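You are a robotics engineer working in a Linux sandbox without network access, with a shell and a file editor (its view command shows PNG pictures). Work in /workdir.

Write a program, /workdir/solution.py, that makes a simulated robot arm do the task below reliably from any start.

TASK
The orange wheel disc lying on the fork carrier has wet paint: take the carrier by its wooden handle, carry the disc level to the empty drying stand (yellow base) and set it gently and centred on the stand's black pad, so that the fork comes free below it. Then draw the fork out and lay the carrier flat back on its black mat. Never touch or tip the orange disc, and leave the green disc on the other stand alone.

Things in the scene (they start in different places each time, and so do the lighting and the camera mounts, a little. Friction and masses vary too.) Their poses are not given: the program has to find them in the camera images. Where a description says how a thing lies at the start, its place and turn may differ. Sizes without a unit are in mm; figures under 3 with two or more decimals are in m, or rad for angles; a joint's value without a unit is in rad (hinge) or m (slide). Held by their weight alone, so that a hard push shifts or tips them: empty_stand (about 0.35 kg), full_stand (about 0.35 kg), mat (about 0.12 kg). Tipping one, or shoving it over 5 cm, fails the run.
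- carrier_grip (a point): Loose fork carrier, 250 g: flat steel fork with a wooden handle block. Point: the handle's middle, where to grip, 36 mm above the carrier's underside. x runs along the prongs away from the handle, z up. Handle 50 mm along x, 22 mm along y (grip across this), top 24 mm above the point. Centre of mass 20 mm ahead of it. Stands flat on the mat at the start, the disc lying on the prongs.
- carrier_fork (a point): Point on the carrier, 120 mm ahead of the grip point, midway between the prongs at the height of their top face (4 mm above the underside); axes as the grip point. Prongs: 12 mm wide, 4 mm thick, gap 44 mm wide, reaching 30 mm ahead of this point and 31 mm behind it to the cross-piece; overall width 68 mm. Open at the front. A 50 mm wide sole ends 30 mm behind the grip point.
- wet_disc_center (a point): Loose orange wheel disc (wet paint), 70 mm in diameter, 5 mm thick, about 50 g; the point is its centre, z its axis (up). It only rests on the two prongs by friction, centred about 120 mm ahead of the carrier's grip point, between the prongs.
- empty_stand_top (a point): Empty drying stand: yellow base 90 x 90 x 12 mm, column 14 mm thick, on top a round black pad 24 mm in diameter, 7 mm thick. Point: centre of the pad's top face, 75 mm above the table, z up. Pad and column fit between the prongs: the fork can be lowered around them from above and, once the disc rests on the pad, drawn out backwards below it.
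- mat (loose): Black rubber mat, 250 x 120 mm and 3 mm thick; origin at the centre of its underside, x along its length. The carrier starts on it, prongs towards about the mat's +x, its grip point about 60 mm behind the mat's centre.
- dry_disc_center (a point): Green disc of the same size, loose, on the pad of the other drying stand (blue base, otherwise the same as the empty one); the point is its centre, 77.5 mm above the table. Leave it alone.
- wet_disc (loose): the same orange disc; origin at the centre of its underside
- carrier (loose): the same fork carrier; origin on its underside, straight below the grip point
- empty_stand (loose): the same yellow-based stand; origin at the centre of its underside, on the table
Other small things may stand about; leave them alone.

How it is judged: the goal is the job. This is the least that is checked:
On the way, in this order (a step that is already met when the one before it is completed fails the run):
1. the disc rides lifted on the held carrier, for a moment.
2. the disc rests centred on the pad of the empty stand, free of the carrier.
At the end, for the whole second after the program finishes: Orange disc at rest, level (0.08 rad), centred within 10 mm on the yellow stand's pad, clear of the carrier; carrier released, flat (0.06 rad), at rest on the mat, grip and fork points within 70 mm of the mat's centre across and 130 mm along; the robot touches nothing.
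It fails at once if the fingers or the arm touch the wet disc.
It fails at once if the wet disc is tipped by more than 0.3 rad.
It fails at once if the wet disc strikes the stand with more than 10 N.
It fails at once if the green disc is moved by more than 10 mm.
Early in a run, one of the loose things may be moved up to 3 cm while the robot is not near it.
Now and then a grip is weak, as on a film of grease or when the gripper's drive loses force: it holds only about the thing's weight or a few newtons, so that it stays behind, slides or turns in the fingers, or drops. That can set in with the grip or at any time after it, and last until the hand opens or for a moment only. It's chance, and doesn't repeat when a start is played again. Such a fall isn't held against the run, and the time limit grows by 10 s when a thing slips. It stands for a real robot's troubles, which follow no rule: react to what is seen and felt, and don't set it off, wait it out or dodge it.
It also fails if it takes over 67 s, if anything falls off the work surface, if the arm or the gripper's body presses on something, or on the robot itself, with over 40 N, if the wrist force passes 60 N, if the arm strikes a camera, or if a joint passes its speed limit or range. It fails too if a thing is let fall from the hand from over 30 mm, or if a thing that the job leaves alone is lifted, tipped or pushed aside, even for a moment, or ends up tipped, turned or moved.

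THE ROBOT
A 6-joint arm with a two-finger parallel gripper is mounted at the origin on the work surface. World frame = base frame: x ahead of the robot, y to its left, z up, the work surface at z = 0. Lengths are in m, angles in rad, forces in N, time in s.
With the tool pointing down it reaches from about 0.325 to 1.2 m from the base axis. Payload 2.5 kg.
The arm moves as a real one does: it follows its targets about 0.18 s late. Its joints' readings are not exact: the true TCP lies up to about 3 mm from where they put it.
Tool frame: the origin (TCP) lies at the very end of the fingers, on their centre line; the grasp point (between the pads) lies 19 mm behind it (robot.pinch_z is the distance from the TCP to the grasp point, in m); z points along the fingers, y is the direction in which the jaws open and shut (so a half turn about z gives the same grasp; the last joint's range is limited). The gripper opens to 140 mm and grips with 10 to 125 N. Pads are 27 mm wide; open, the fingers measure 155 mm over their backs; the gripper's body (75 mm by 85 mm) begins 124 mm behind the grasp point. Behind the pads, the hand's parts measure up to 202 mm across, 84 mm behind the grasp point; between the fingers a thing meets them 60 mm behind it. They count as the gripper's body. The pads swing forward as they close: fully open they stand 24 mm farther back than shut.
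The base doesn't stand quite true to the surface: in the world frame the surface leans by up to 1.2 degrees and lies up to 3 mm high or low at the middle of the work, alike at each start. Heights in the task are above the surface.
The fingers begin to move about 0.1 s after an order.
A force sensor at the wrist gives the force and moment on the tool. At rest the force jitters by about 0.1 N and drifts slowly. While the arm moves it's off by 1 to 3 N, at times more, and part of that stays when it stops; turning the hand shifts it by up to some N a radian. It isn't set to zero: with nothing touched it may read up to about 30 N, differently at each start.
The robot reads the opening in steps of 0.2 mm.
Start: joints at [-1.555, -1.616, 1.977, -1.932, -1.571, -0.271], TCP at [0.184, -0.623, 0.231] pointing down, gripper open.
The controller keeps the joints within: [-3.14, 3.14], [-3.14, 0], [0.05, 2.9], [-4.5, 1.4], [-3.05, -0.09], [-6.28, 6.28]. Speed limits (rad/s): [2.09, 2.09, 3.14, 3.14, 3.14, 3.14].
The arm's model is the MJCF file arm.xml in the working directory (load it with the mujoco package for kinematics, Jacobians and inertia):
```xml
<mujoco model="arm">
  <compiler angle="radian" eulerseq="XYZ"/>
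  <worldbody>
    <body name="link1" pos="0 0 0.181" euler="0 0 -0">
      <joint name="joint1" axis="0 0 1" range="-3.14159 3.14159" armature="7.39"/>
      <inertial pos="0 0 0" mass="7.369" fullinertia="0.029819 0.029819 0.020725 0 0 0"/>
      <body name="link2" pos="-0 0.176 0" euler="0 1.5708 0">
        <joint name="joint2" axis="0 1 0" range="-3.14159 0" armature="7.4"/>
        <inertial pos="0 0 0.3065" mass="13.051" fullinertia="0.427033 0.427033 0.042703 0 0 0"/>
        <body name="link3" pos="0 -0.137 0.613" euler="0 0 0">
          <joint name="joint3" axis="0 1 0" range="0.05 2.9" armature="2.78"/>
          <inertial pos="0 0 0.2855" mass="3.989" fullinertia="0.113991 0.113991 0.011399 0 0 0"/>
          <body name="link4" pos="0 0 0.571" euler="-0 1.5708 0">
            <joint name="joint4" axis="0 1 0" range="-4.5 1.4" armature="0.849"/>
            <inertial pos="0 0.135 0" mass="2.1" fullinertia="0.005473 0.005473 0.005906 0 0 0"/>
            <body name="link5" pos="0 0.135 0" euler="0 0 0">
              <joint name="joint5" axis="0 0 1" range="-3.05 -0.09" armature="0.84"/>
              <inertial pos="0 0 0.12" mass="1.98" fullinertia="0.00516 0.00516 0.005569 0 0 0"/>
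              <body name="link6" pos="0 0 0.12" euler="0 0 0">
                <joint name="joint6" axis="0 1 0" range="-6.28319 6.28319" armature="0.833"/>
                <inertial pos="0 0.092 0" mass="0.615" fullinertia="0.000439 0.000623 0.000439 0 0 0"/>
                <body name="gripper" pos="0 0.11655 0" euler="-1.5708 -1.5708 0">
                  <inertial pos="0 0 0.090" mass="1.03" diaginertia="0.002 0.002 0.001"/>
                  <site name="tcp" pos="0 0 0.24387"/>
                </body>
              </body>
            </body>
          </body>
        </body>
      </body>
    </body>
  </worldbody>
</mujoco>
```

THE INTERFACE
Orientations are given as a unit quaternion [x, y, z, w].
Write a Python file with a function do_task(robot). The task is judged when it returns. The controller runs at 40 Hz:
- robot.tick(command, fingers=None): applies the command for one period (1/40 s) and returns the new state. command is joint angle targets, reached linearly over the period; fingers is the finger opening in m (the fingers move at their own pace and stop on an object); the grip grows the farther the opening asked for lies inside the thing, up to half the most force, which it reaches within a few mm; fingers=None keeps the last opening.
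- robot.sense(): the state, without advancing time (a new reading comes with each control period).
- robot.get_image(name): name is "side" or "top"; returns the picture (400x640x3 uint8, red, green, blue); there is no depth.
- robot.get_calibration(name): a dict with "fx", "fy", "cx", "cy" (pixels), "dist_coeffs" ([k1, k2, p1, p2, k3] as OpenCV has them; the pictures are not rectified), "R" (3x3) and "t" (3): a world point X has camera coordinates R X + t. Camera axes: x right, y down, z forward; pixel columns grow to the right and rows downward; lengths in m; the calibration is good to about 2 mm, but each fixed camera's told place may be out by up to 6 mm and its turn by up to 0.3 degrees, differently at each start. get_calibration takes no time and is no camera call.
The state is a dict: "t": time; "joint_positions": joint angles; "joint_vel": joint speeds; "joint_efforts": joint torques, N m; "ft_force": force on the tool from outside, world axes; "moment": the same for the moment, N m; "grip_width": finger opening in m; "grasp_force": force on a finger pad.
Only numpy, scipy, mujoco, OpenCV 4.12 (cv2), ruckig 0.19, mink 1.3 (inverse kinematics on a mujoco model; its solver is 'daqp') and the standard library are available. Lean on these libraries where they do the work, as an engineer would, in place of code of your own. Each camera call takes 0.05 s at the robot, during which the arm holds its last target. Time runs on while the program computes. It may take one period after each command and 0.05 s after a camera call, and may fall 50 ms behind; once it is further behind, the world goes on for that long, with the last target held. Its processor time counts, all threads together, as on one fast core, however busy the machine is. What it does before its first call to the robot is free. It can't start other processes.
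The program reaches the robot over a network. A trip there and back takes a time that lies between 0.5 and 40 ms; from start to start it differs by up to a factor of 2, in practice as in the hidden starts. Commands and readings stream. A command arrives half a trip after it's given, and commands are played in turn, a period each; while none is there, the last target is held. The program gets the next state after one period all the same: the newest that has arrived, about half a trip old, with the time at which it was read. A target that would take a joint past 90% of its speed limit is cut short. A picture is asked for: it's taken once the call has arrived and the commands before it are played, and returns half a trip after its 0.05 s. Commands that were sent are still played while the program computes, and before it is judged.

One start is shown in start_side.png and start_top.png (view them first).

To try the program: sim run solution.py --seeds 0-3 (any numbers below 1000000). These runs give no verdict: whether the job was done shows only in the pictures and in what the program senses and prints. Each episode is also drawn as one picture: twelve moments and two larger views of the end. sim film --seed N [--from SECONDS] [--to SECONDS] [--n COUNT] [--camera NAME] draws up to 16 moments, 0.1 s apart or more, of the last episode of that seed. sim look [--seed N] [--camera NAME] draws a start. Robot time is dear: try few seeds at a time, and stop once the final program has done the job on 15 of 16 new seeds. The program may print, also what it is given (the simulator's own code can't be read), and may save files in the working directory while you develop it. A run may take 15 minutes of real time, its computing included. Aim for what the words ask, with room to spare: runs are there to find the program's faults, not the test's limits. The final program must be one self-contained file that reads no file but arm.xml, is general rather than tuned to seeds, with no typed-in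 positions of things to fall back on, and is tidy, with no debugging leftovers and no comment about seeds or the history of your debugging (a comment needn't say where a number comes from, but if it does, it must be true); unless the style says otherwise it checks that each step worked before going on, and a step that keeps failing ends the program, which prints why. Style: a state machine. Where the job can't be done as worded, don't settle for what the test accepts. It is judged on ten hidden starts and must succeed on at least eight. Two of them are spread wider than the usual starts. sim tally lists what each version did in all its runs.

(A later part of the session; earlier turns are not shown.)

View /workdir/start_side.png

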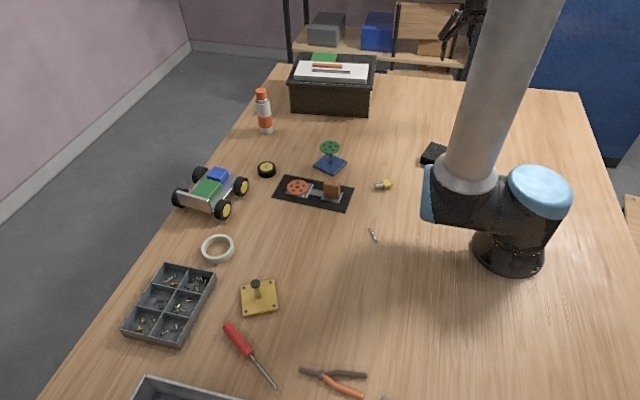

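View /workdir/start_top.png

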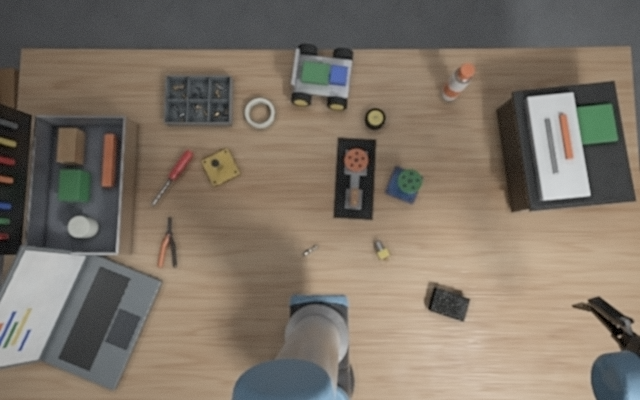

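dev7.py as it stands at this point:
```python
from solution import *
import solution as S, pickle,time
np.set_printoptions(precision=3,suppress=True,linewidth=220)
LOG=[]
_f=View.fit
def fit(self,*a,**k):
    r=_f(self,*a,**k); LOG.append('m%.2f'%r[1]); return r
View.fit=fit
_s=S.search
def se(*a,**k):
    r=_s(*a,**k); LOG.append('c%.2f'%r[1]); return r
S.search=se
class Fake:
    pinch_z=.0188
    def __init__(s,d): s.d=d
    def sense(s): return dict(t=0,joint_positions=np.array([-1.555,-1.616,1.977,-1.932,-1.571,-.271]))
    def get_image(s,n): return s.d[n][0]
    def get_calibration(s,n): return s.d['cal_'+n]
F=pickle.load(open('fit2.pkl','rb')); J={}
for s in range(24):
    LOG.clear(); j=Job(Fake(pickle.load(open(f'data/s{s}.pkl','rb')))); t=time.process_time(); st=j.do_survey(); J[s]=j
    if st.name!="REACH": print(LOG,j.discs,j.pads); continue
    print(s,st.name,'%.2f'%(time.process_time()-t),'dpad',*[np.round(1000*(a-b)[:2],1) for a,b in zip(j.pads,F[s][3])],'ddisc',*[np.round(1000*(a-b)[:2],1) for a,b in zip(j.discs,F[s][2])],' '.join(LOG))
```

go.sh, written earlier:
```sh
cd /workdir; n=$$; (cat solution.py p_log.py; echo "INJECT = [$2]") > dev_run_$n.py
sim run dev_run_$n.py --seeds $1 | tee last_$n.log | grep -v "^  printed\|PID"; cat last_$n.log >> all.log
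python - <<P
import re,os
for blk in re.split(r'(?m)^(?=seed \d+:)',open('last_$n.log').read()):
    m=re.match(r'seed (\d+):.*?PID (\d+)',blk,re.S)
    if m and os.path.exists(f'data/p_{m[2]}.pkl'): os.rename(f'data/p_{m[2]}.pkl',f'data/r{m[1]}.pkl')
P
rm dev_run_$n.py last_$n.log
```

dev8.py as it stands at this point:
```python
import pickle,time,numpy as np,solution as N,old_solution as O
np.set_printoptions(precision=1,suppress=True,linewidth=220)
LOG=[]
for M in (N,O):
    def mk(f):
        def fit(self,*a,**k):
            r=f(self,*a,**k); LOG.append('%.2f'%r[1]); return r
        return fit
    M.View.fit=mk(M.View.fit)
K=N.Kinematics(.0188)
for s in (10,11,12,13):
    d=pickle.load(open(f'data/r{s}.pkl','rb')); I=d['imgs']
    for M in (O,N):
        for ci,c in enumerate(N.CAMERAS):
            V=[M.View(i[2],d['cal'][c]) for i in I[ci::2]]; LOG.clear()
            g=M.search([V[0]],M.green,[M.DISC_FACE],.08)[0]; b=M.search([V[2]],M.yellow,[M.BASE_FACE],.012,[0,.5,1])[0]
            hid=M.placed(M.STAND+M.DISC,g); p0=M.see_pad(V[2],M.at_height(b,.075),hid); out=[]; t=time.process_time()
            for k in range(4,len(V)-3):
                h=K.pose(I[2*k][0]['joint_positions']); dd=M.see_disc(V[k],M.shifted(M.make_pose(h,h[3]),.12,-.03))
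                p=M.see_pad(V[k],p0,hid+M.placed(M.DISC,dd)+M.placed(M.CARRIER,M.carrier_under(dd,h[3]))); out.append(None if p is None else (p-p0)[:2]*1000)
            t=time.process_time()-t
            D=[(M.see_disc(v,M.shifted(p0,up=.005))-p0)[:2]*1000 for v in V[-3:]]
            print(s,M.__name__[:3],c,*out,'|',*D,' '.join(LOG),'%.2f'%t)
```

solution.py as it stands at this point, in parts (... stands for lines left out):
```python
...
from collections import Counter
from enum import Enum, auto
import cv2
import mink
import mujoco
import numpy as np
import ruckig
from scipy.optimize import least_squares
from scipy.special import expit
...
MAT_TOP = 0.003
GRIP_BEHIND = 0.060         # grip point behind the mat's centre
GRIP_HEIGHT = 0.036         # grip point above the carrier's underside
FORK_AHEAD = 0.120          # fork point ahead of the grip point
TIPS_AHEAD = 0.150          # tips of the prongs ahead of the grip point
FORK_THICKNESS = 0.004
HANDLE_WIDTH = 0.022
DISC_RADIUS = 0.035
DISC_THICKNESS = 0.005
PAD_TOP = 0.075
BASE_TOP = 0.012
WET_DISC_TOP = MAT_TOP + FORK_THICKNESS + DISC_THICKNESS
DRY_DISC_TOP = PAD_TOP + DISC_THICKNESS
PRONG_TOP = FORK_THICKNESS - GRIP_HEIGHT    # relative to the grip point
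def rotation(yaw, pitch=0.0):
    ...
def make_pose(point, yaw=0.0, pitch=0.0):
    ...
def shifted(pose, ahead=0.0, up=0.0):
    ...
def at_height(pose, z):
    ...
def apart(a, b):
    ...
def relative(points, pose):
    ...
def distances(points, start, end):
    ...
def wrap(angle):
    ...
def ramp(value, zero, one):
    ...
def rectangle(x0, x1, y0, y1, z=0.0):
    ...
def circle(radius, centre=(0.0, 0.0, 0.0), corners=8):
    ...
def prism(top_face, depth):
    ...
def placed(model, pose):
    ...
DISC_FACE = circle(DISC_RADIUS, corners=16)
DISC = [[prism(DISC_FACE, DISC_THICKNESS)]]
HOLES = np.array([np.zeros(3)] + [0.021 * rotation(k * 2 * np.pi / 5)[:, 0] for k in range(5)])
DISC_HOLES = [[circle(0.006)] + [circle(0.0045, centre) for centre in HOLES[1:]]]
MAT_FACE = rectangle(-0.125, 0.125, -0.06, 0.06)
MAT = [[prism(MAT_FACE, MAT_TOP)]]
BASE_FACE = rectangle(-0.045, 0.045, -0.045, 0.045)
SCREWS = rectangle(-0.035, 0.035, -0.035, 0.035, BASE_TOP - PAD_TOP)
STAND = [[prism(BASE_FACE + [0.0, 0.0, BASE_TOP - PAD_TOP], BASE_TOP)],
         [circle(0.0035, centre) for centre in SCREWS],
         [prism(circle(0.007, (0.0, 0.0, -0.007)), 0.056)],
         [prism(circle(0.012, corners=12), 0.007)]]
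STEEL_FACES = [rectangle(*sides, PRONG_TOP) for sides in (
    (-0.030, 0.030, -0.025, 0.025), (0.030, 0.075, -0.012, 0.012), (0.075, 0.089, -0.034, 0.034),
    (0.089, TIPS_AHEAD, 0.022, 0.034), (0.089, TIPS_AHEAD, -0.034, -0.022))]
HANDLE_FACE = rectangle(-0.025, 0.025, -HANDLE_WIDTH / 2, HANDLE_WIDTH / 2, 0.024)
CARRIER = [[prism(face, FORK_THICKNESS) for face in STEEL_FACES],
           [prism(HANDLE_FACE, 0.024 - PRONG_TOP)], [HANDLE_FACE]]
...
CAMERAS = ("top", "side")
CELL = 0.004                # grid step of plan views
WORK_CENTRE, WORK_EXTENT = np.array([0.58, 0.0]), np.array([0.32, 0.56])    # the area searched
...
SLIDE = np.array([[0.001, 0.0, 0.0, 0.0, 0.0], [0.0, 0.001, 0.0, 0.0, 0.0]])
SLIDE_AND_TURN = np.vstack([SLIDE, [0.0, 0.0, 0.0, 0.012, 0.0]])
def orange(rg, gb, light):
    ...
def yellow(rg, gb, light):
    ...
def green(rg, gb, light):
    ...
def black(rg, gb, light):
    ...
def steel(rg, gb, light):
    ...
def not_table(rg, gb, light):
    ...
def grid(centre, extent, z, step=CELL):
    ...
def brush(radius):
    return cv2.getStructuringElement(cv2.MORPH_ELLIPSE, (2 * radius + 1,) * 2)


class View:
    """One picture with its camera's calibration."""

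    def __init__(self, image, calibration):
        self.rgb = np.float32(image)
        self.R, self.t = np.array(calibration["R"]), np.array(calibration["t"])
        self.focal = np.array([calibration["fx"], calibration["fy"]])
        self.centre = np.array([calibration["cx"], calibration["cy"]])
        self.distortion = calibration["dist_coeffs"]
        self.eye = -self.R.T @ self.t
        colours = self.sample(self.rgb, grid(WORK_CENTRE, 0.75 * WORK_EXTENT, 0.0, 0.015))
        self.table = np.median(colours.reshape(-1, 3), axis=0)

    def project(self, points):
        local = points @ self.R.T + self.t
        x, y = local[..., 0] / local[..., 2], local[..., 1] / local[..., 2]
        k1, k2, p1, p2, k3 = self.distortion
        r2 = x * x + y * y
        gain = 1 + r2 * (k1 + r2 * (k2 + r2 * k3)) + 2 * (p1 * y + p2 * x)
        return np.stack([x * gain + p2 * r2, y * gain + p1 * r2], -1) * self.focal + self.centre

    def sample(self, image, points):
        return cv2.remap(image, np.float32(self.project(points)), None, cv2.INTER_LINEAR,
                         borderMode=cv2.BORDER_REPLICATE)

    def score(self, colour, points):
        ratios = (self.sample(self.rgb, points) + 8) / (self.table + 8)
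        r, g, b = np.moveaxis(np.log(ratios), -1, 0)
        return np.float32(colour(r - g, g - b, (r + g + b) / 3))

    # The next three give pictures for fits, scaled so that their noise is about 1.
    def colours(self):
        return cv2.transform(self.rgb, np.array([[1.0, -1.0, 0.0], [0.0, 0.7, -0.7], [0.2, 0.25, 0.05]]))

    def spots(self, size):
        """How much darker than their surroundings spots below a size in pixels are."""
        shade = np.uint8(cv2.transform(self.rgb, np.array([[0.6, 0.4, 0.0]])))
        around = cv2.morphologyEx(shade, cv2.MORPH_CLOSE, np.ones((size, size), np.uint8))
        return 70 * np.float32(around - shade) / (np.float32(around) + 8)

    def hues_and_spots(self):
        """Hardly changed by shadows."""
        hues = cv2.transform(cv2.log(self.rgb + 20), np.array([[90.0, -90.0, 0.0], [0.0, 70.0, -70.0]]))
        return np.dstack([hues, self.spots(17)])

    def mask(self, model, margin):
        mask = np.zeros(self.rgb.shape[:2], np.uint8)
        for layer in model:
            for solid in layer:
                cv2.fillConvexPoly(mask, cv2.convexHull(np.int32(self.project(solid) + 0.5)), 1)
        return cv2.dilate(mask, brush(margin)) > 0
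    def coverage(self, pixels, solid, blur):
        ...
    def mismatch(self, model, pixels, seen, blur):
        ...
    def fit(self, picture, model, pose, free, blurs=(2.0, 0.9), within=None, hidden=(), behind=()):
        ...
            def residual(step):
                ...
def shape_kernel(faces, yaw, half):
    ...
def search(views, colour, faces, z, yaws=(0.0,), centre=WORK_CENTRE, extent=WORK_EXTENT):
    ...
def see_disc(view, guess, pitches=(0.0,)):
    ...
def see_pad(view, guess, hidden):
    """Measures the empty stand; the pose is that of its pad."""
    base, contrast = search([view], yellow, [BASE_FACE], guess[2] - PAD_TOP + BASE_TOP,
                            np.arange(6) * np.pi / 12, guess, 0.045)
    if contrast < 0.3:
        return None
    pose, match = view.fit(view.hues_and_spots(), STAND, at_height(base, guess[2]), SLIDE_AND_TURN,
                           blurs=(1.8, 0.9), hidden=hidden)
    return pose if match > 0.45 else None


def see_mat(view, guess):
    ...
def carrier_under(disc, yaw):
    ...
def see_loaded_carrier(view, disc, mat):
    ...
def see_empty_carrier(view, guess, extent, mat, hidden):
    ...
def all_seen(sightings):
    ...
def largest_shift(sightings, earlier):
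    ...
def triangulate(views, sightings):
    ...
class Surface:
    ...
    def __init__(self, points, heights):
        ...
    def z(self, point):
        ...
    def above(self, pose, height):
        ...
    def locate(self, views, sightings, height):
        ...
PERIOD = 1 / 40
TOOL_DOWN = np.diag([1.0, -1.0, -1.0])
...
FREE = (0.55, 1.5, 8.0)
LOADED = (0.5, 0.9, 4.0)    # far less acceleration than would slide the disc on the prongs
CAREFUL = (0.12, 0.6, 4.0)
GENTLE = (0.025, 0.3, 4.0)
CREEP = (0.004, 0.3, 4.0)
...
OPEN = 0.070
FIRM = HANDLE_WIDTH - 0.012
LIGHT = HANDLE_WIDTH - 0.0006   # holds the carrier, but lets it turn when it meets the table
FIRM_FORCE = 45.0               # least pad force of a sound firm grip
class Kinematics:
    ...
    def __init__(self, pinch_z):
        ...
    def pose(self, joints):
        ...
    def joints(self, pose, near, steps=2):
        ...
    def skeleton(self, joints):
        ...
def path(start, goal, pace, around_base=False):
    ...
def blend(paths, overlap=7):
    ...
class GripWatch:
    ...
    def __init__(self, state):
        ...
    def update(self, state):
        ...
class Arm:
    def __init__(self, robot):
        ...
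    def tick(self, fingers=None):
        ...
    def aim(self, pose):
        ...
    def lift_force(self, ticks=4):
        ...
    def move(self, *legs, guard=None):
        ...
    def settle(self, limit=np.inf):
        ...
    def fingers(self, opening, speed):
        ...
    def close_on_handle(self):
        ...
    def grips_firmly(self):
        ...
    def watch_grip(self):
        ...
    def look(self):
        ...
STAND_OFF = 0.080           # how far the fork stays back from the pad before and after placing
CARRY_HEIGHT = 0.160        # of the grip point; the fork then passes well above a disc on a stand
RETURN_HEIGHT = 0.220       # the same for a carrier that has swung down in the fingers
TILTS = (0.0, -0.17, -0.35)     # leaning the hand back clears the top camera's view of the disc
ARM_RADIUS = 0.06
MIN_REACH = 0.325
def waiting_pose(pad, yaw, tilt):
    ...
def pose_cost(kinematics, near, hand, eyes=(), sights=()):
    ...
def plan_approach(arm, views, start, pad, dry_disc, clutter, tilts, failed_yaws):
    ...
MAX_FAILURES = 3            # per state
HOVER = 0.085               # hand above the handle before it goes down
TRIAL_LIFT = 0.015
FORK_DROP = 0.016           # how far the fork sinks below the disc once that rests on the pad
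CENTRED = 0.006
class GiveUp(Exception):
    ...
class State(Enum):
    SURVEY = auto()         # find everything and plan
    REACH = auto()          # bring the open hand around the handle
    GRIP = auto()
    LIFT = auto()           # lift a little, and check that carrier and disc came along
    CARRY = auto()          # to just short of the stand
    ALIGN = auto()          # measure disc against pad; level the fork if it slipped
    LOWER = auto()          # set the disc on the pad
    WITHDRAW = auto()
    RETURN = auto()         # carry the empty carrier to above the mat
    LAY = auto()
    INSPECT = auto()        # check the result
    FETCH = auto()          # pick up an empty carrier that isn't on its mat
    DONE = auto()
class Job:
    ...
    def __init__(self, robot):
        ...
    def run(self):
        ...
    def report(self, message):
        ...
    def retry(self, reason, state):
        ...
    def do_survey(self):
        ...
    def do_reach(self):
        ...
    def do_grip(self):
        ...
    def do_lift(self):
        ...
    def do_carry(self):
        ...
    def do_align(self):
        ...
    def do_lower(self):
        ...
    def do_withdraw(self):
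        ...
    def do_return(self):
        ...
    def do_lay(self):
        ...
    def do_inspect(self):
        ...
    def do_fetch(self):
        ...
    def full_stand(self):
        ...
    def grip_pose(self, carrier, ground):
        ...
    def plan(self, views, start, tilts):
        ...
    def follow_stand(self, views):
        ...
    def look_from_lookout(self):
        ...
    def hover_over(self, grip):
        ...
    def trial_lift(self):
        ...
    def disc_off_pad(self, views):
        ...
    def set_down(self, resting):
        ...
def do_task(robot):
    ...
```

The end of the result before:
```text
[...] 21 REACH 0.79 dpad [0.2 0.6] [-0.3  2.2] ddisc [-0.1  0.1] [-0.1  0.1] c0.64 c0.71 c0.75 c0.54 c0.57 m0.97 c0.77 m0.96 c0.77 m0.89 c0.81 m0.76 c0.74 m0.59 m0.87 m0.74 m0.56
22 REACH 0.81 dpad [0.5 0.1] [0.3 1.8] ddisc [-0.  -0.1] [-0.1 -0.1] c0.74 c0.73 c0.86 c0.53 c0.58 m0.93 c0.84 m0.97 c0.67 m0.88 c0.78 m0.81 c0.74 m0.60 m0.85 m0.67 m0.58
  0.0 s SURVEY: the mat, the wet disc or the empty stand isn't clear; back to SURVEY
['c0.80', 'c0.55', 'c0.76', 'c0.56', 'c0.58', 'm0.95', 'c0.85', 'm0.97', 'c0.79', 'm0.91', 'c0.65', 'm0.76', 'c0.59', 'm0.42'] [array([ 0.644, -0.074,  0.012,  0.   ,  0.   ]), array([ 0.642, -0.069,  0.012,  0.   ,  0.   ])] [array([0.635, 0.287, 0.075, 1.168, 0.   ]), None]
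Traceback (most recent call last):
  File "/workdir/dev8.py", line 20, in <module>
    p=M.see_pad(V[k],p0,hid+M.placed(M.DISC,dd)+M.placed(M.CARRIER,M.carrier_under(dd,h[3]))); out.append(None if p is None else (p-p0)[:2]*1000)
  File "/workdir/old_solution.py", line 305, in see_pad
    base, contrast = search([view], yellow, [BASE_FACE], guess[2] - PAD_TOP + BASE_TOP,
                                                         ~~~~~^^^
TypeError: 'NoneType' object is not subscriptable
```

```bash
cd /workdir; python - <<'E'
s=open('solution.py').read()
def rep(a,b):
    global s
    assert s.count(a)==1,(a,s.count(a)); s=s.replace(a,b)
rep('''    def hues_and_spots(self):
        """Hardly changed by shadows."""
        hues = cv2.transform(cv2.log(self.rgb + 20), np.array([[90.0, -90.0, 0.0], [0.0, 70.0, -70.0]]))
        return np.dstack([hues, self.spots(17)])

''','')
rep('''    # The next three give pictures for fits, scaled so that their noise is about 1.
    def colours(self):
        return cv2.transform(self.rgb, np.array([[1.0, -1.0, 0.0], [0.0, 0.7, -0.7], [0.2, 0.25, 0.05]]))
''','''    def colours(self, shade=0.5):
        """A picture for fits: two colour differences, and the brightness with a weight."""
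        mix = np.array([[1.0, -1.0, 0.0], [0.0, 0.7, -0.7], shade * np.array([0.4, 0.5, 0.1])])
        return cv2.transform(self.rgb, mix)
''')
rep('"""How much darker than their surroundings spots below a size in pixels are."""','"""A picture for fits that shows dark spots below a size in pixels, but no broad shadows."""')
rep('''    pose, match = view.fit(view.hues_and_spots(), STAND, at_height(base, guess[2]), SLIDE_AND_TURN,
                           blurs=(1.8, 0.9), hidden=hidden)
    return pose if match > 0.45 else None''','''    stand, _ = view.fit(view.colours(shade=0.15), STAND, at_height(base, guess[2]), SLIDE_AND_TURN,
                        blurs=(1.5,), hidden=hidden)
    pad, match = view.fit(view.spots(17), STAND[1:], stand, SLIDE, blurs=(0.9,), hidden=hidden,
                          within=[[prism(circle(0.02, corners=12), 0.007)]])
    return pad if match > 0.5 and apart(pad, stand) < 0.006 else None''')
rep('"""Measures the empty stand; the pose is that of its pad."""','"""Finds the empty stand by its base, then measures its pad."""')
open('solution.py','w').write(s)
E
sed -i 's/b=M.search(\[V\[2\]\],M.yellow,\[M.BASE_FACE\],.012,\[0,.5,1\])\[0\]/b=M.search([V[2]],M.yellow,[M.BASE_FACE],.012,[0,.5,1],PP[s][3][0],.05)[0]/; s/^K=N.Kin/PP=pickle.load(open("fit2.pkl","rb"))\nK=N.Kin/' dev8.py
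OMP_NUM_THREADS=1 python dev8.py;  OMP_NUM_THREADS=1 python dev7.py | cut -c1-45,110-200
```

```text
10 old top [0.  0.4] | [-0.5 -0.2] [-0.3  0.5] [-0.5  0.8] 0.79 0.61 0.69 0.56 0.86 0.90 0.14
0 REACH 0.82 dpad [ 1.4 -1.2] [0.6 1.3] ddisc75 m0.93 c0.65 m0.87 c0.79 m0.91 m0.94 c0.80 m0.91 m0.93 m0.79 m0.64 m0.74
1 REACH 0.86 dpad [ 0.3 -2. ] [ 0.9 -1. ] ddi0.90 m0.95 c0.74 m0.86 c0.83 m0.87 m0.95 c0.77 m0.93 m0.88 m0.92 m0.60 m0.51
2 REACH 0.95 dpad [ 1.5 -0.8] [0.7 0.4] ddisc0.95 c0.71 m0.89 c0.75 m0.82 m0.88 c0.69 m0.78 m0.94 m0.91 m0.61 m0.76
3 REACH 0.88 dpad [1.9 0.2] [1.1 1.1] ddisc [ m0.96 c0.83 m0.90 c0.60 m0.81 m0.92 c0.67 m0.88 m0.92 m0.90 m0.61 m0.55
  0.0 s SURVEY: the mat, the wet disc or the 
['c0.80', 'c0.59', 'c0.85', 'c0.60', 'c0.59','m0.94', 'c0.75', 'm0.84', 'm0.93'] [array([0.595, 0.061, 0.012, 0.   , 0.   ]), array([0.5
5 REACH 0.84 dpad [ 0.7 -1.8] [0.  0.4] ddisc85 m0.97 c0.84 m0.95 c0.77 m0.91 m0.93 c0.68 m0.91 m0.93 m0.81 m0.64 m0.70
6 REACH 0.82 dpad [1.3 0.5] [0.5 1.9] ddisc [0.96 c0.69 m0.86 c0.82 m0.87 m0.94 c0.75 m0.84 m0.95 m0.80 m0.68 m0.58
7 REACH 0.76 dpad [-0.   0.4] [-0.1  1.3] ddi0.76 m0.94 c0.64 m0.90 c0.78 m0.85 m0.94 c0.72 m0.82 m0.94 m0.83 m0.57 m0.61
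8 REACH 0.81 dpad [1.7 0.5] [1.4 2.8] ddisc [93 c0.69 m0.90 c0.82 m0.88 m0.87 c0.60 m0.91 m0.94 m0.87 m0.65 m0.65
9 REACH 0.83 dpad [0.1 1. ] [0.6 1. ] ddisc [ m0.95 c0.72 m0.95 c0.76 m0.87 m0.93 c0.65 m0.76 m0.93 m0.80 m0.71 m0.61
10 REACH 1.04 dpad [1.9 0.4] [1.5 2.2] ddisc m0.95 c0.77 m0.94 c0.70 m0.87 m0.91 c0.69 m0.90 m0.95 m0.85 m0.59 m0.81
11 REACH 0.85 dpad [ 1.5 -0.4] [1.  0.3] ddism0.96 c0.76 m0.92 c0.66 m0.83 m0.91 c0.63 m0.85 m0.94 m0.88 m0.57 m0.54
12 REACH 0.87 dpad [ 1.3 -2.2] [ 1.4 -0. ] dd4 m0.95 c0.79 m0.93 c0.68 m0.91 m0.95 c0.52 m0.93 m0.94 m0.85 m0.61 m0.64
13 REACH 1.04 dpad [ 1.1 -1.3] [0.9 0. ] ddism0.95 c0.74 m0.87 c0.78 m0.83 m0.89 c0.72 m0.83 m0.93 m0.89 m0.76 m0.54
14 REACH 1.06 dpad [ 0.4 -1.8] [-0.1 -1.5] ddc0.86 m0.92 c0.81 m0.88 c0.76 m0.86 m0.95 c0.62 m0.86 m0.94 m0.79 m0.67 m0.61
15 REACH 1.29 dpad [ 0.7 -2.1] [-0.1  0.8] dd2 m0.95 c0.83 m0.94 c0.74 m0.88 m0.93 c0.51 m0.91 m0.93 m0.84 m0.66 m0.62
16 REACH 1.28 dpad [ 1.3 -2.2] [ 1.1 -0.7] dd.87 m0.95 c0.77 m0.88 c0.75 m0.86 m0.90 c0.70 m0.90 m0.87 m0.94 m0.63 m0.53
17 REACH 1.35 dpad [ 2.1 -0.8] [1.  0.8] ddis.80 m0.97 c0.86 m0.95 c0.72 m0.86 m0.94 c0.66 m0.84 m0.91 m0.79 m0.67 m0.63
18 REACH 1.35 dpad [-0.6 -0.4] [-0.5  1.8] dd1 m0.96 c0.87 m0.93 c0.63 m0.92 m0.94 c0.50 m0.85 m0.93 m0.70 m0.75 m0.65
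19 REACH 1.32 dpad [1.7 0.2] [0.7 2.1] ddisc 4 m0.95 c0.76 m0.93 c0.77 m0.90 m0.93 c0.67 m0.89 m0.93 m0.93 m0.66 m0.49
20 REACH 1.32 dpad [ 2.3 -0.9] [1.1 1.7] ddis.70 m0.96 c0.70 m0.82 c0.75 m0.90 m0.94 c0.72 m0.90 m0.94 m0.89 m0.68 m0.53
21 REACH 1.16 dpad [0.  0.4] [-1.1  2.3] ddis.77 m0.96 c0.77 m0.89 c0.81 m0.86 m0.93 c0.74 m0.84 m0.95 m0.87 m0.74 m0.56
22 REACH 1.16 dpad [ 0.8 -0.1] [0.8 1.7] ddis.84 m0.97 c0.67 m0.88 c0.78 m0.91 m0.96 c0.74 m0.87 m0.93 m0.85 m0.67 m0.58
23 REACH 1.20 dpad [ 2.  -1.2] [0.9 0.8] ddis.85 m0.97 c0.79 m0.91 c0.65 m0.88 m0.93 c0.59 m0.82 m0.87 m0.88 m0.65 m0.66
Traceback (most recent call last):
  File "/workdir/dev8.py", line 21, in <module>
    p=M.see_pad(V[k],p0,hid+M.placed(M.DISC,dd)+M.placed(M.CARRIER,M.carrier_under(dd,h[3]))); out.append(None if p is None else (p-p0)[:2]*1000)
  File "/workdir/old_solution.py", line 305, in see_pad
    base, contrast = search([view], yellow, [BASE_FACE], guess[2] - PAD_TOP + BASE_TOP,
                                                         ~~~~~^^^
TypeError: 'NoneType' object is not subscriptable
```

```bash
cd /workdir; OMP_NUM_THREADS=1 python dev7.py | grep -A1 SURVEY: ; sed -i 's/p0=M.see_pad(V\[2\],M.at_height(b,.075),hid); out/p0=M.see_pad(V[2],M.at_height(b,.075),hid)\n            if p0 is None: print(s,c,"hidden at lift",LOG); p0=M.see_pad(V[4],M.at_height(PP[s][3][0],.075),hid)\n            out/; s/for M in (O,N)/for M in (N,)/' dev8.py; OMP_NUM_THREADS=1 python dev8.py
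```

```text
  0.0 s SURVEY: the mat, the wet disc or the empty stand isn't clear; back to SURVEY
['c0.80', 'c0.59', 'c0.85', 'c0.60', 'c0.59', 'm0.85', 'c0.88', 'm0.95', 'c0.82', 'm0.93', 'c0.73', 'm0.85', 'm0.94', 'c0.75', 'm0.84', 'm0.93'] [array([0.595, 0.061, 0.012, 0.   , 0.   ]), array([0.599, 0.064, 0.012, 0.   , 0.   ])] [array([ 0.506, -0.139,  0.075,  0.214,  0.   ]), None]
10 sol top [-0.3 -1. ] | [-2.4  0.3] [-2.2  0.3] [-2.3  0.4] 0.87 0.91 0.91 0.78 0.93 0.93 0.93 0.94 0.21
10 side hidden at lift []
10 sol side [ 0. -0.] | [-0.9  0.1] [-0.8  0.9] [-0.7  1. ] 0.82 0.86 0.65 0.82 0.86 0.68 0.83 0.82 0.20
11 sol top [ 0.1 -0.1] | [-2.7  0.6] [-2.6  0.6] [-2.5  0.7] 0.83 0.92 0.95 0.76 0.92 0.95 0.97 0.97 0.16
11 side hidden at lift []
11 sol side [-0.  0.] | [-1.   0.9] [-0.8  1.2] [-0.7  1.3] 0.81 0.88 0.71 0.81 0.88 0.58 0.84 0.88 0.20
12 sol top [-0.1 -0.2] | [-1.3  1.8] [-1.3  1.8] [-1.3  1.8] 0.90 0.93 0.96 0.89 0.94 0.95 0.95 0.95 0.15
12 side hidden at lift ['0.74', '0.47']
12 sol side [-0.  0.] | [-1.2  1.1] [-1.3  1.1] [-1.3  1.1] 0.74 0.47 0.92 0.91 0.88 0.92 0.91 0.90 0.89 0.90 0.14
13 sol top None None | [-1.6  2.4] [-1.6  2.4] [-1.6  2.5] 0.85 0.90 0.93 0.55 0.79 0.93 0.69 0.95 0.97 0.97 0.97 0.40
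13 sol side [-0.4 -0.4] [-0.5 -0.8] | [-1.6  1.6] [-1.6  1.6] [-1.6  1.6] 0.83 0.95 0.90 0.64 0.84 0.96 0.75 0.80 0.96 0.96 0.96 0.28
```

```bash
cd /workdir; cat > dev9.py <<'E'
from solution import *
import pickle
np.set_printoptions(precision=1,suppress=True,linewidth=220)
PP=pickle.load(open("fit2.pkl","rb")); K=Kinematics(.0188)
def test(view,guess,hidden,name):
    base,c=search([view],yellow,[BASE_FACE],guess[2]-PAD_TOP+BASE_TOP,np.arange(12)*np.pi/24,guess,.045); base=at_height(base,guess[2])
    st,m=view.fit(view.colours(.15),STAND,base,SLIDE_AND_TURN,blurs=(1.5,),hidden=hidden)
    W=[[prism(circle(0.02, corners=12), 0.007)]]
    p1,m1=view.fit(view.spots(17),STAND[1:],st,SLIDE,blurs=(.9,),hidden=hidden,within=W)
    p2,m2=view.fit(view.spots(17),STAND[1:],base,SLIDE,blurs=(2.,.9,),hidden=hidden,within=W)
    print(name,'base',(base-p2)[:2]*1000,'%.0f'%np.degrees(base[3]-st[3]),'rigid',(st-p2)[:2]*1000,'p1-p2',(p1-p2)[:2]*1000,'%.2f %.2f %.2f'%(m,m1,m2))
for s in range(24):
    d=pickle.load(open(f'data/s{s}.pkl','rb')); V=[View(d[c][0],d['cal_'+c]) for c in CAMERAS]; g=search(V,green,[DISC_FACE],.08)[0]
    for i in (0,1): test(V[i],PP[s][3][i],placed(STAND+DISC,g),f'{s} {i}')
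for s,k in ((13,4),(13,5),(10,4),(11,4),(12,4)):
    d=pickle.load(open(f'data/r{s}.pkl','rb')); I=d['imgs']
    for i,c in enumerate(CAMERAS):
        v=View(I[2*k+i][2],d['cal'][c]); h=K.pose(I[2*k][0]['joint_positions']); dd=see_disc(v,shifted(make_pose(h,h[3]),.12,-.03))
        test(v,PP[s][3][i],placed(DISC,dd)+placed(CARRIER,carrier_under(dd,h[3])),f'R{s} {i}')
E
OMP_NUM_THREADS=1 python dev9.py
```

```text
0 0 base [1.6 0.2] -3 rigid [-1.6  1.4] p1-p2 [0. 0.] 0.91 0.94 0.94
0 1 base [-1.6  5.8] 3 rigid [-0.7 -1.7] p1-p2 [-0.   0.1] 0.90 0.93 0.93
1 0 base [-1.4 -2.8] 3 rigid [-0.6  2.7] p1-p2 [-0.1  0.2] 0.87 0.95 0.93
1 1 base [-1.8  8. ] -3 rigid [-0.9  0.8] p1-p2 [ 0.  -0.1] 0.93 0.88 0.88
2 0 base [ 1.4 -0.1] 0 rigid [-2.   0.5] p1-p2 [-0.1  0.1] 0.83 0.88 0.86
2 1 base [-1.7  6.6] -1 rigid [-1.5 -0.7] p1-p2 [-0.1  0. ] 0.77 0.94 0.94
3 0 base [ 1.1 -1.3] -4 rigid [-2.4 -0.1] p1-p2 [ 0.  -0.1] 0.81 0.92 0.88
3 1 base [-2.2  5.9] -5 rigid [-2.1 -1.5] p1-p2 [-0. -0.] 0.88 0.92 0.91
4 0 base [0.8 2.2] 3 rigid [-2.6 -1.1] p1-p2 [-0.  -0.1] 0.87 0.94 0.93
4 1 base [-1.5  8.1] 1 rigid [-1.6 -5.7] p1-p2 [-0.   0.4] 0.84 0.93 0.93
5 0 base [-1.6  0.8] 2 rigid [-1.1  2. ] p1-p2 [0.  0.1] 0.91 0.93 0.91
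5 1 base [-5.  10.5] 2 rigid [-0.  -0.7] p1-p2 [ 0.  -0.1] 0.91 0.93 0.93
6 0 base [-2.4  2.5] -2 rigid [-2.3 -0.6] p1-p2 [-0.1 -0. ] 0.87 0.94 0.95
6 1 base [-5.6  9. ] -0 rigid [-1.2 -3. ] p1-p2 [-0.  0.] 0.84 0.95 0.95
7 0 base [3.  2.5] 5 rigid [-0.1 -0.8] p1-p2 [-0.  -0.1] 0.85 0.94 0.94
7 1 base [-0.8  6. ] 6 rigid [ 0.2 -3.9] p1-p2 [0.  0.3] 0.80 0.94 0.93
8 0 base [1.2 2.5] 2 rigid [-2.2 -0.5] p1-p2 [-0.1 -0.1] 0.88 0.87 0.84
8 1 base [ 1.5 12.5] 1 rigid [-2.6 -3.1] p1-p2 [-0.   0.1] 0.91 0.94 0.95
9 0 base [-1.  2.] 1 rigid [-0.  -1.1] p1-p2 [ 0. -0.] 0.86 0.93 0.93
9 1 base [-1.4 10.5] 1 rigid [-0.6 -5. ] p1-p2 [0.1 0.6] 0.77 0.93 0.93
10 0 base [1.  2.6] -1 rigid [-2.4 -0.3] p1-p2 [-0.  0.] 0.87 0.91 0.88
10 1 base [-2.6  8.9] -0 rigid [-2.6 -2.2] p1-p2 [-0.1  0.1] 0.90 0.95 0.95
11 0 base [-2.5  3.3] 5 rigid [-2.   0.6] p1-p2 [-0.1 -0. ] 0.83 0.91 0.91
11 1 base [-1.9 10.2] -6 rigid [-1.9 -0.4] p1-p2 [ 0.2 -0.5] 0.85 0.94 0.94
12 0 base [1.7 1.3] 3 rigid [-1.5  2.8] p1-p2 [0.  0.1] 0.91 0.95 0.95
12 1 base [-6.3 18.9] 2 rigid [-1.8  0.4] p1-p2 [ 0.1 -0.2] 0.93 0.94 0.93
13 0 base [1.7 0.5] 2 rigid [-1.6  1.9] p1-p2 [-0.1  0.2] 0.83 0.89 0.82
13 1 base [-2.1  7.3] 3 rigid [-1.3  0.1] p1-p2 [-0.2  0.3] 0.83 0.93 0.91
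14 0 base [-1.5  0.8] 4 rigid [-0.7  2.7] p1-p2 [-0.   0.1] 0.86 0.95 0.95
14 1 base [-4.9 12.5] -2 rigid [-0.3  3.5] p1-p2 [-0. -0.] 0.87 0.94 0.94
15 0 base [2.3 5.1] -2 rigid [-0.7  2.6] p1-p2 [ 0. -0.] 0.88 0.93 0.93
15 1 base [-0.8 17.8] -4 rigid [ 0.4 -0.8] p1-p2 [ 0.1 -0.4] 0.91 0.93 0.94
16 0 base [ 1.8 -2.5] -6 rigid [-1.4  2.8] p1-p2 [0.  0.2] 0.86 0.91 0.86
16 1 base [-2.   7.4] -6 rigid [-1.   0.4] p1-p2 [ 0.1 -0.2] 0.90 0.88 0.85
17 0 base [-3.2 -0.1] 6 rigid [-2.8  0.8] p1-p2 [0.  0.1] 0.85 0.94 0.94
17 1 base [-2.4  6.3] 7 rigid [-1.6 -1.1] p1-p2 [-0.4  0.2] 0.84 0.91 0.85
18 0 base [-0.3  3.4] -2 rigid [0.8 0.6] p1-p2 [0. 0.] 0.91 0.94 0.94
18 1 base [-4.7 17.1] -3 rigid [ 0.9 -1.5] p1-p2 [-0.1 -0.2] 0.85 0.93 0.92
19 0 base [ 1.3 -1.2] 4 rigid [-2.1 -0.2] p1-p2 [-0.  -0.1] 0.89 0.93 0.90
19 1 base [-1.7  9.2] 3 rigid [-1.4 -2.2] p1-p2 [-0.  0.] 0.89 0.93 0.93
20 0 base [ 0.8 -0.1] 5 rigid [-2.5  0.7] p1-p2 [0.1 0. ] 0.90 0.93 0.92
20 1 base [1.8 5.4] 4 rigid [-1.7 -2.2] p1-p2 [-0.1  0.1] 0.90 0.94 0.94
21 0 base [-1.  -1.5] 1 rigid [-0.3 -0.7] p1-p2 [ 0. -0.] 0.86 0.92 0.93
21 1 base [-4.   8.8] -5 rigid [ 1.8 -4.6] p1-p2 [-0.1  0.1] 0.84 0.95 0.94
22 0 base [-1.8 -1. ] -5 rigid [-1.3  0.1] p1-p2 [ 0.1 -0.1] 0.91 0.96 0.96
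22 1 base [-1.8  9.4] -4 rigid [-1.4 -2.1] p1-p2 [-0.1  0.1] 0.88 0.93 0.93
23 0 base [-3.   0.2] 0 rigid [-2.4  1.2] p1-p2 [0. 0.] 0.87 0.93 0.93
23 1 base [-9.9  2.2] -1 rigid [-1.2 -1.1] p1-p2 [-0. -0.] 0.82 0.88 0.88
R13 0 base [0.3 0.1] 4 rigid [ 0.5 12.2] p1-p2 [-0.3  4.2] 0.54 0.85 0.90
R13 1 base [-3.7  6.7] 2 rigid [-1.8  1.1] p1-p2 [-0.3  0. ] 0.63 0.84 0.81
R13 0 base [-0.1 -0.3] -3 rigid [-1.3  6.2] p1-p2 [-0.2  0.1] 0.68 0.95 0.88
R13 1 base [-3.6  7.2] 3 rigid [-1.7  0.7] p1-p2 [-0.4  0.1] 0.75 0.80 0.72
R10 0 base [-1.2  3.5] -1 rigid [-1.8  1.6] p1-p2 [ 0. -0.] 0.77 0.93 0.93
R10 1 base [ 0.2 12.8] -0 rigid [-1.6 -0.4] p1-p2 [-0.1  0.1] 0.82 0.86 0.86
R11 0 base [1.9 1.9] -8 rigid [-1.7  1.7] p1-p2 [-0.   0.1] 0.77 0.92 0.92
R11 1 base [-4.5  9.9] -8 rigid [-1.2  1.8] p1-p2 [ 0.3 -0.2] 0.81 0.89 0.87
R12 0 base [3.  0.2] 3 rigid [-1.  3.] p1-p2 [-0.1  0.1] 0.89 0.94 0.93
R12 1 base [-4.9 18.1] 1 rigid [-0.7  1.1] p1-p2 [ 0. -0.] 0.92 0.91 0.92
```

```bash
cd /workdir; python - <<'E'
s=open('solution.py').read()
def rep(a,b):
    global s
    assert s.count(a)==1,(a,s.count(a)); s=s.replace(a,b)
rep('''    stand, _ = view.fit(view.colours(shade=0.15), STAND, at_height(base, guess[2]), SLIDE_AND_TURN,
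                        blurs=(1.5,), hidden=hidden)
    pad, match = view.fit(view.spots(17), STAND[1:], stand, SLIDE, blurs=(0.9,), hidden=hidden,
                          within=[[prism(circle(0.02, corners=12), 0.007)]])
    return pad if match > 0.5 and apart(pad, stand) < 0.006 else None''','''    pad, match = view.fit(view.spots(17), STAND[1:], at_height(base, guess[2]), SLIDE, hidden=hidden,
                          within=[[prism(circle(0.02, corners=12), 0.007)]])
    return pad if match > 0.55 and apart(pad, base) < 0.02 else None''')
rep('''guess[2] - PAD_TOP + BASE_TOP,
                            np.arange(6) * np.pi / 12, guess, 0.045)''','''guess[2] - PAD_TOP + BASE_TOP / 2,
                            np.radians(np.arange(0, 90, 10)), guess, 0.05)''')
rep('''    def colours(self, shade=0.5):
        """A picture for fits: two colour differences, and the brightness with a weight."""
        mix = np.array([[1.0, -1.0, 0.0], [0.0, 0.7, -0.7], shade * np.array([0.4, 0.5, 0.1])])
''','''    def colours(self):
        """A picture for fits: two colour differences and, with less weight, the brightness."""
        mix = np.array([[1.0, -1.0, 0.0], [0.0, 0.7, -0.7], [0.2, 0.25, 0.05]])
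''')
open('solution.py','w').write(s)
E
OMP_NUM_THREADS=1 python dev7.py | cut -c1-45,130-200; OMP_NUM_THREADS=1 python dev8.py
(bash go.sh 14 "('carry',60,3,0.0226)" > o1.txt &
bash go.sh 15 "('return',50,4,0.0228)" > o2.txt &
bash go.sh 16 "('return',60,12,0.026)" > o3.txt &
bash go.sh 17 "('withdraw',3,12,0.026)" > o4.txt & wait); cat o1.txt o2.txt o3.txt o4.txt
```

```text
0 REACH 0.75 dpad [ 1.3 -1.2] [0.6 1.2] ddisc c0.75 m0.94 c0.78 m0.93 m0.79 m0.64 m0.74
1 REACH 0.79 dpad [ 0.4 -2.2] [ 0.9 -1. ] ddi86 c0.85 m0.93 c0.78 m0.88 m0.92 m0.60 m0.51
2 REACH 0.82 dpad [ 1.6 -0.9] [0.7 0.5] ddisc78 m0.86 c0.74 m0.94 m0.91 m0.61 m0.76
3 REACH 0.91 dpad [1.9 0.2] [1.2 1.1] ddisc [0.62 m0.90 c0.66 m0.91 m0.90 m0.61 m0.55
4 REACH 0.93 dpad [2.  0.9] [0.5 3. ] ddisc [0.73 m0.93 c0.73 m0.93 m0.89 m0.56 m0.63
5 REACH 1.00 dpad [ 0.6 -1.8] [-0.   0.5] ddi95 c0.80 m0.92 c0.69 m0.93 m0.81 m0.64 m0.70
6 REACH 0.86 dpad [1.4 0.5] [0.5 1.7] ddisc [83 m0.95 c0.75 m0.94 m0.80 m0.68 m0.58
7 REACH 0.78 dpad [0.  0.5] [-0.2  1.1] ddisc c0.79 m0.94 c0.75 m0.93 m0.83 m0.57 m0.61
8 REACH 0.76 dpad [1.7 0.6] [1.5 2.4] ddisc [ m0.84 c0.61 m0.94 m0.87 m0.65 m0.65
9 REACH 0.78 dpad [-0.  1.] [0.5 0.7] ddisc [0.75 m0.93 c0.64 m0.92 m0.80 m0.71 m0.61
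10 REACH 0.96 dpad [1.9 0.4] [1.5 2.1] ddisc .68 m0.89 c0.67 m0.95 m0.85 m0.59 m0.81
11 REACH 0.85 dpad [ 1.5 -0.3] [1.  0.5] ddis.68 m0.91 c0.61 m0.94 m0.88 m0.57 m0.54
12 REACH 0.76 dpad [ 1.2 -2.2] [1.4 0. ] ddis.71 m0.94 c0.53 m0.92 m0.85 m0.61 m0.64
13 REACH 0.77 dpad [ 1.3 -1.5] [ 1.2 -0.4] ddc0.79 m0.84 c0.72 m0.90 m0.89 m0.76 m0.54
14 REACH 0.76 dpad [ 0.5 -1.9] [-0.  -1.5] dd.88 c0.74 m0.95 c0.59 m0.94 m0.79 m0.67 m0.61
15 REACH 0.83 dpad [ 0.7 -2.1] [-0.1  0.9] ddc0.75 m0.94 c0.51 m0.93 m0.84 m0.66 m0.62
16 REACH 1.13 dpad [ 1.3 -2.4] [ 1.1 -0.6] dd8 c0.74 m0.86 c0.68 m0.87 m0.94 m0.63 m0.53
17 REACH 1.21 dpad [ 2.1 -0.9] [1.3 0.7] ddis5 c0.72 m0.94 c0.69 m0.85 m0.79 m0.67 m0.63
18 REACH 1.23 dpad [-0.6 -0.4] [-0.5  1.8] ddc0.62 m0.94 c0.48 m0.93 m0.70 m0.75 m0.65
19 REACH 1.23 dpad [1.8 0.2] [0.6 1.7] ddisc c0.77 m0.91 c0.68 m0.93 m0.93 m0.66 m0.49
20 REACH 1.02 dpad [ 2.2 -0.9] [1.2 1.6] ddis2 c0.76 m0.92 c0.75 m0.93 m0.89 m0.68 m0.53
21 REACH 0.88 dpad [0.  0.5] [-1.   2.1] ddis9 c0.80 m0.93 c0.73 m0.95 m0.87 m0.74 m0.56
22 REACH 0.77 dpad [ 0.8 -0. ] [0.8 1.6] ddis8 c0.78 m0.96 c0.74 m0.93 m0.85 m0.67 m0.58
23 REACH 0.76 dpad [ 1.9 -1.1] [0.9 0.9] ddis1 c0.64 m0.93 c0.60 m0.87 m0.88 m0.65 m0.66
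10 sol top [-0.4 -1. ] | [-2.4  0.3] [-2.2  0.3] [-2.4  0.4] 0.88 0.91 0.93 0.92 0.93 0.93 0.10
10 side hidden at lift []
10 sol side [-0. -0.] | [-1.1  0.2] [-0.8  1. ] [-0.8  1. ] 0.84 0.65 0.84 0.65 0.85 0.84 0.10
11 sol top [-0. -0.] | [-2.7  0.6] [-2.7  0.7] [-2.6  0.8] 0.92 0.95 0.92 0.95 0.97 0.97 0.09
11 side hidden at lift []
11 sol side [-0.  0.] | [-1.   0.9] [-0.7  1.2] [-0.5  1.5] 0.90 0.71 0.90 0.59 0.85 0.85 0.11
12 sol top [-0.2 -0.3] | [-1.3  1.8] [-1.4  1.8] [-1.3  1.8] 0.93 0.96 0.93 0.96 0.96 0.96 0.10
12 side hidden at lift ['0.48']
12 sol side [ 0. -0.] | [-1.2  1.2] [-1.3  1.2] [-1.3  1.1] 0.48 0.92 0.88 0.92 0.92 0.92 0.92 0.10
13 sol top [-0.4 -0.1] [-0.1  0.2] | [-1.8  2.5] [-1.8  2.5] [-1.8  2.6] 0.81 0.93 0.92 0.93 0.88 0.97 0.96 0.97 0.20
13 sol side [ 0.  -0.2] [ 0.  -0.7] | [-1.7  1.7] [-1.7  1.7] [-1.7  1.7] 0.93 0.90 0.81 0.96 0.72 0.96 0.96 0.96 0.21
seed 14: ran (49.28 s, 1.66 s of it while the program computed)
  peaks (forces smoothed over 0.04 s; joint_speed as a share of its limit): {'wrist_N': 12.8, 'joint_speed': 0.58}
         0.0 survey dF 0  [0.4133 0.357  0.05   0.251  0.    ] yaw 0.18 c0.72 c0.59 c0.88 c0.53 c0.59 m0.94 c0.86 m0.92 c0.81 m0.92 c0.74 m0.95 c0.57 m0.94 m0.79 m0.67 m0.61
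         0.0 reach dF 3   c0.85 m0.96 c0.82 m0.92 [[-0.1, -0.3], [0.1, 0.0]]
      9.1 s GRIP: the handle isn't firmly gripped; back to SURVEY
         6.5 grip dF 11  
         9.1 survey dF 3  [0.4133 0.3596 0.05   0.2621 0.    ] yaw 0.18 c0.72 c0.58 c0.88 c0.53 c0.59 m0.94 c0.84 m0.97 c0.83 m0.93 c0.76 m0.93 c0.56 m0.91 m0.79 m0.67 m0.61
        13.6 reach dF 3   c0.84 m0.97 c0.82 m0.88 [[0.1, -0.3], [-0.0, -0.2]]
        19.9 grip dF 11  
        21.4 lift dF 11   c0.81 m0.93 c0.76 m0.94 c0.83 m0.92
       INJECT ('carry', 60, 3, 0.0226) 24.1083
        22.5 carry dF 5 SLIP 
     27.6 s ALIGN: the fork had dipped and was raised by 0.19 rad; back to CARRY
        25.9 align dF 1 SLIP  c0.73 m0.95 c0.65 m0.90 c0.66 m0.93 c0.52 m0.91
        27.6 carry dF 0 SLIP 
        27.8 align dF 0 SLIP [ 0.0608  0.0108 -0.0477] c0.75 m0.95 c0.66 m0.82 c0.59 m0.93 c0.53 m0.92
        27.8 lower dF 2 SLIP  c0.58 m0.96 c0.53 m0.89 [[-0.2, 0.1], [0.4, -0.4]]
        30.6 withdraw dF 1 SLIP  c0.57 m0.95 c0.51 m0.88 [[-0.2, 0.2], [0.3, -0.5]]
        32.2 return dF 3 SLIP 
     35.7 s LAY: the carrier has slipped, so it is lowered by feel
        35.7 lay dF 17  dz 0.0147 gf [12.5 12.5]
     47.7 s INSPECT: done; the disc is 0.8 mm off the pad's centre
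        43.2 inspect dF 4  [-0.0558  0.0026] 0.008 c0.69 m0.93 c0.56 m0.87 [[-0.2, 0.1], [0.3, -0.8]] c0.70 m0.93 c0.41 m0.82
seed 14 drawn, picture: /workdir/pics/film_41_14.png
1 run
seed 15: ran (33.9 s, 1.72 s of it while the program computed)
  peaks (forces smoothed over 0.04 s; joint_speed as a share of its limit): {'wrist_N': 39.41, 'joint_speed': 0.55}
         0.0 survey dF 0  [0.486  0.2366 0.045  0.1229 0.    ] yaw 0.21 c0.79 c0.58 c0.85 c0.51 c0.52 m0.97 c0.82 m0.95 c0.83 m0.94 c0.75 m0.94 c0.51 m0.92 m0.84 m0.66 m0.62
         0.0 reach dF 3   c0.78 m0.94 c0.82 m0.94 [[-0.0, -0.2], [0.0, -0.1]]
         6.1 grip dF 13  
         7.5 lift dF 9   c0.80 m0.91 c0.67 m0.95 c0.79 m0.94
         8.7 carry dF 2  
        11.9 align dF 0  [ 0.0792  0.0003 -0.0496] c0.87 m0.95 c0.60 m0.89 c0.70 m0.95 c0.50 m0.91
        11.9 lower dF 2   c0.82 m0.97 c0.52 m0.88 [[-0.3, -0.0], [0.1, -1.4]]
        14.8 withdraw dF 2   c0.78 m0.96 c0.48 m0.88 [[-0.3, 0.0], [0.2, -1.4]]
       INJECT ('return', 50, 4, 0.0228) 17.725
        16.4 return dF 3 SLIP 
     19.7 s LAY: the carrier has slipped, so it is lowered by feel
        19.7 lay dF 53  dz 0.0376 gf [64.1 64.1]
     31.1 s INSPECT: the carrier isn't seen standing upright; back to INSPECT
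        26.9 inspect dF 3   c0.80 m0.96 c0.50 m0.85 [[-0.2, -0.0], [0.1, -1.3]] c0.60 m0.97 c0.35 m0.52
     31.1 s INSPECT: the carrier isn't seen standing upright; back to INSPECT
        31.1 inspect dF 0   c0.79 m0.97 c0.51 m0.86 [[-0.3, -0.0], [0.1, -1.4]] c0.60 m0.97 c0.35 m0.51
     31.1 s INSPECT: the carrier isn't seen standing upright; back to INSPECT
        31.1 inspect dF 0   c0.81 m0.96 c0.50 m0.87 [[-0.3, -0.1], [0.2, -1.3]] c0.60 m0.97 c0.35 m0.51
        31.1 inspect dF 0   c0.80 m0.96 c0.51 m0.85 [[-0.3, -0.0], [0.2, -1.3]] c0.60 m0.97 c0.35 m0.52
     31.1 s INSPECT: giving up: it keeps failing: the carrier isn't seen standing upright
seed 15 drawn, picture: /workdir/pics/film_44_15.png
1 run
seed 16: ran (25.22 s, 2.1 s of it while the program computed)
  peaks (forces smoothed over 0.04 s; joint_speed as a share of its limit): {'wrist_N': 10.46, 'joint_speed': 0.46}
         0.0 survey dF 0  [ 0.5416 -0.205   0.0405 -0.072   0.    ] yaw -0.04 c0.75 c0.70 c0.81 c0.51 c0.63 m0.97 c0.87 m0.95 c0.77 m0.88 c0.74 m0.86 c0.68 m0.86 m0.94 m0.63 m0.53
         0.0 reach dF 5   c0.80 m0.51 c0.78 m0.91 [[-0.3, -0.3], [0.1, -0.0]]
         5.2 grip dF 13  
         6.7 lift dF 14   c0.78 m0.90 c0.72 m0.88 c0.69 m0.92
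         7.8 carry dF 3  
        11.1 align dF 0  [ 0.0846  0.0003 -0.0473] c0.87 m0.95 c0.82 m0.91 c0.74 m0.89 c0.66 m0.82
        11.1 lower dF 1   c0.78 m0.96 c0.40 m0.96 [[-0.2, 0.0], [-0.3, -0.0]]
        14.0 withdraw dF 1   c0.75 m0.97 c0.62 m0.97 [[0.0, 0.2], [-0.3, 0.0]]
       INJECT ('return', 60, 12, 0.026) 17.1333
     18.8 s RETURN: the empty carrier fell out of the hand; back to INSPECT
        15.5 return dF 4  
     21.9 s INSPECT: the carrier isn't seen standing upright; back to INSPECT
        18.8 inspect dF 5   c0.77 m0.97 c0.70 m0.97 [[-0.0, 0.2], [-0.3, 0.0]] c0.92 m0.97 c0.29 m0.40
     21.9 s INSPECT: the carrier isn't seen standing upright; back to INSPECT
        21.9 inspect dF 0   c0.77 m0.96 c0.70 m0.97 [[0.0, 0.2], [-0.3, 0.0]] c0.92 m0.97 c0.29 m0.40
     21.9 s INSPECT: the carrier isn't seen standing upright; back to INSPECT
        21.9 inspect dF 0   c0.77 m0.97 c0.69 m0.97 [[-0.0, 0.1], [-0.3, 0.0]] c0.92 m0.97 c0.29 m0.40
        21.9 inspect dF 0   c0.78 m0.96 c0.70 m0.97 [[-0.1, 0.2], [-0.3, 0.0]] c0.92 m0.97 c0.29 m0.40
     21.9 s INSPECT: giving up: it keeps failing: the carrier isn't seen standing upright
seed 16 drawn, picture: /workdir/pics/film_42_16.png
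1 run
seed 17: ran (23.0 s, 1.93 s of it while the program computed)
  peaks (forces smoothed over 0.04 s; joint_speed as a share of its limit): {'wrist_N': 10.98, 'joint_speed': 0.41}
         0.0 survey dF 0  [ 0.4734  0.074   0.0438 -0.0228  0.    ] yaw 0.04 c0.69 c0.69 c0.71 c0.56 c0.65 m0.92 c0.80 m0.97 c0.86 m0.95 c0.72 m0.94 c0.69 m0.85 m0.79 m0.67 m0.63
         0.0 reach dF 3   c0.76 m0.81 c0.84 m0.94 [[-0.3, 0.4], [-0.0, -0.1]]
         5.7 grip dF 14  
         7.1 lift dF 14   c0.82 m0.94 c0.73 m0.95 c0.80 m0.93
         8.3 carry dF 2  
        11.0 align dF 0  [ 0.081  -0.0006 -0.0472] c0.84 m0.97 c0.84 m0.95 c0.74 m0.94 c0.66 m0.88
        11.0 lower dF 2   c0.78 m0.94 c0.31 m0.00 [[-1.3, 0.5], None]
       INJECT ('withdraw', 3, 12, 0.026) 14.0167
        13.8 withdraw dF 3 SLIP  c0.76 m0.95 c0.87 m0.96 [[-1.4, 0.3], [-1.3, 0.2]]
     15.3 s RETURN: the empty carrier fell out of the hand; back to INSPECT
        15.3 return dF 0  
     19.8 s INSPECT: the carrier isn't seen standing upright; back to INSPECT
        15.3 inspect dF 3   c0.74 m0.96 c0.79 m0.96 [[-1.3, 0.3], [-1.3, 0.1]] c0.92 m0.92 c0.28 m0.05
     19.8 s INSPECT: the carrier isn't seen standing upright; back to INSPECT
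        19.8 inspect dF 0   c0.75 m0.95 c0.79 m0.86 [[-1.3, 0.2], [-1.4, 0.2]] c0.92 m0.92 c0.28 m0.05
     19.8 s INSPECT: the carrier isn't seen standing upright; back to INSPECT
        19.8 inspect dF 0   c0.75 m0.94 c0.78 m0.96 [[-1.3, 0.3], [-1.3, 0.1]] c0.92 m0.92 c0.28 m0.05
        19.8 inspect dF 0   c0.75 m0.95 c0.79 m0.96 [[-1.3, 0.3], [-1.3, 0.1]] c0.92 m0.92 c0.28 m0.05
     19.8 s INSPECT: giving up: it keeps failing: the carrier isn't seen standing upright
seed 17 drawn, picture: /workdir/pics/film_43_17.png
1 run
```

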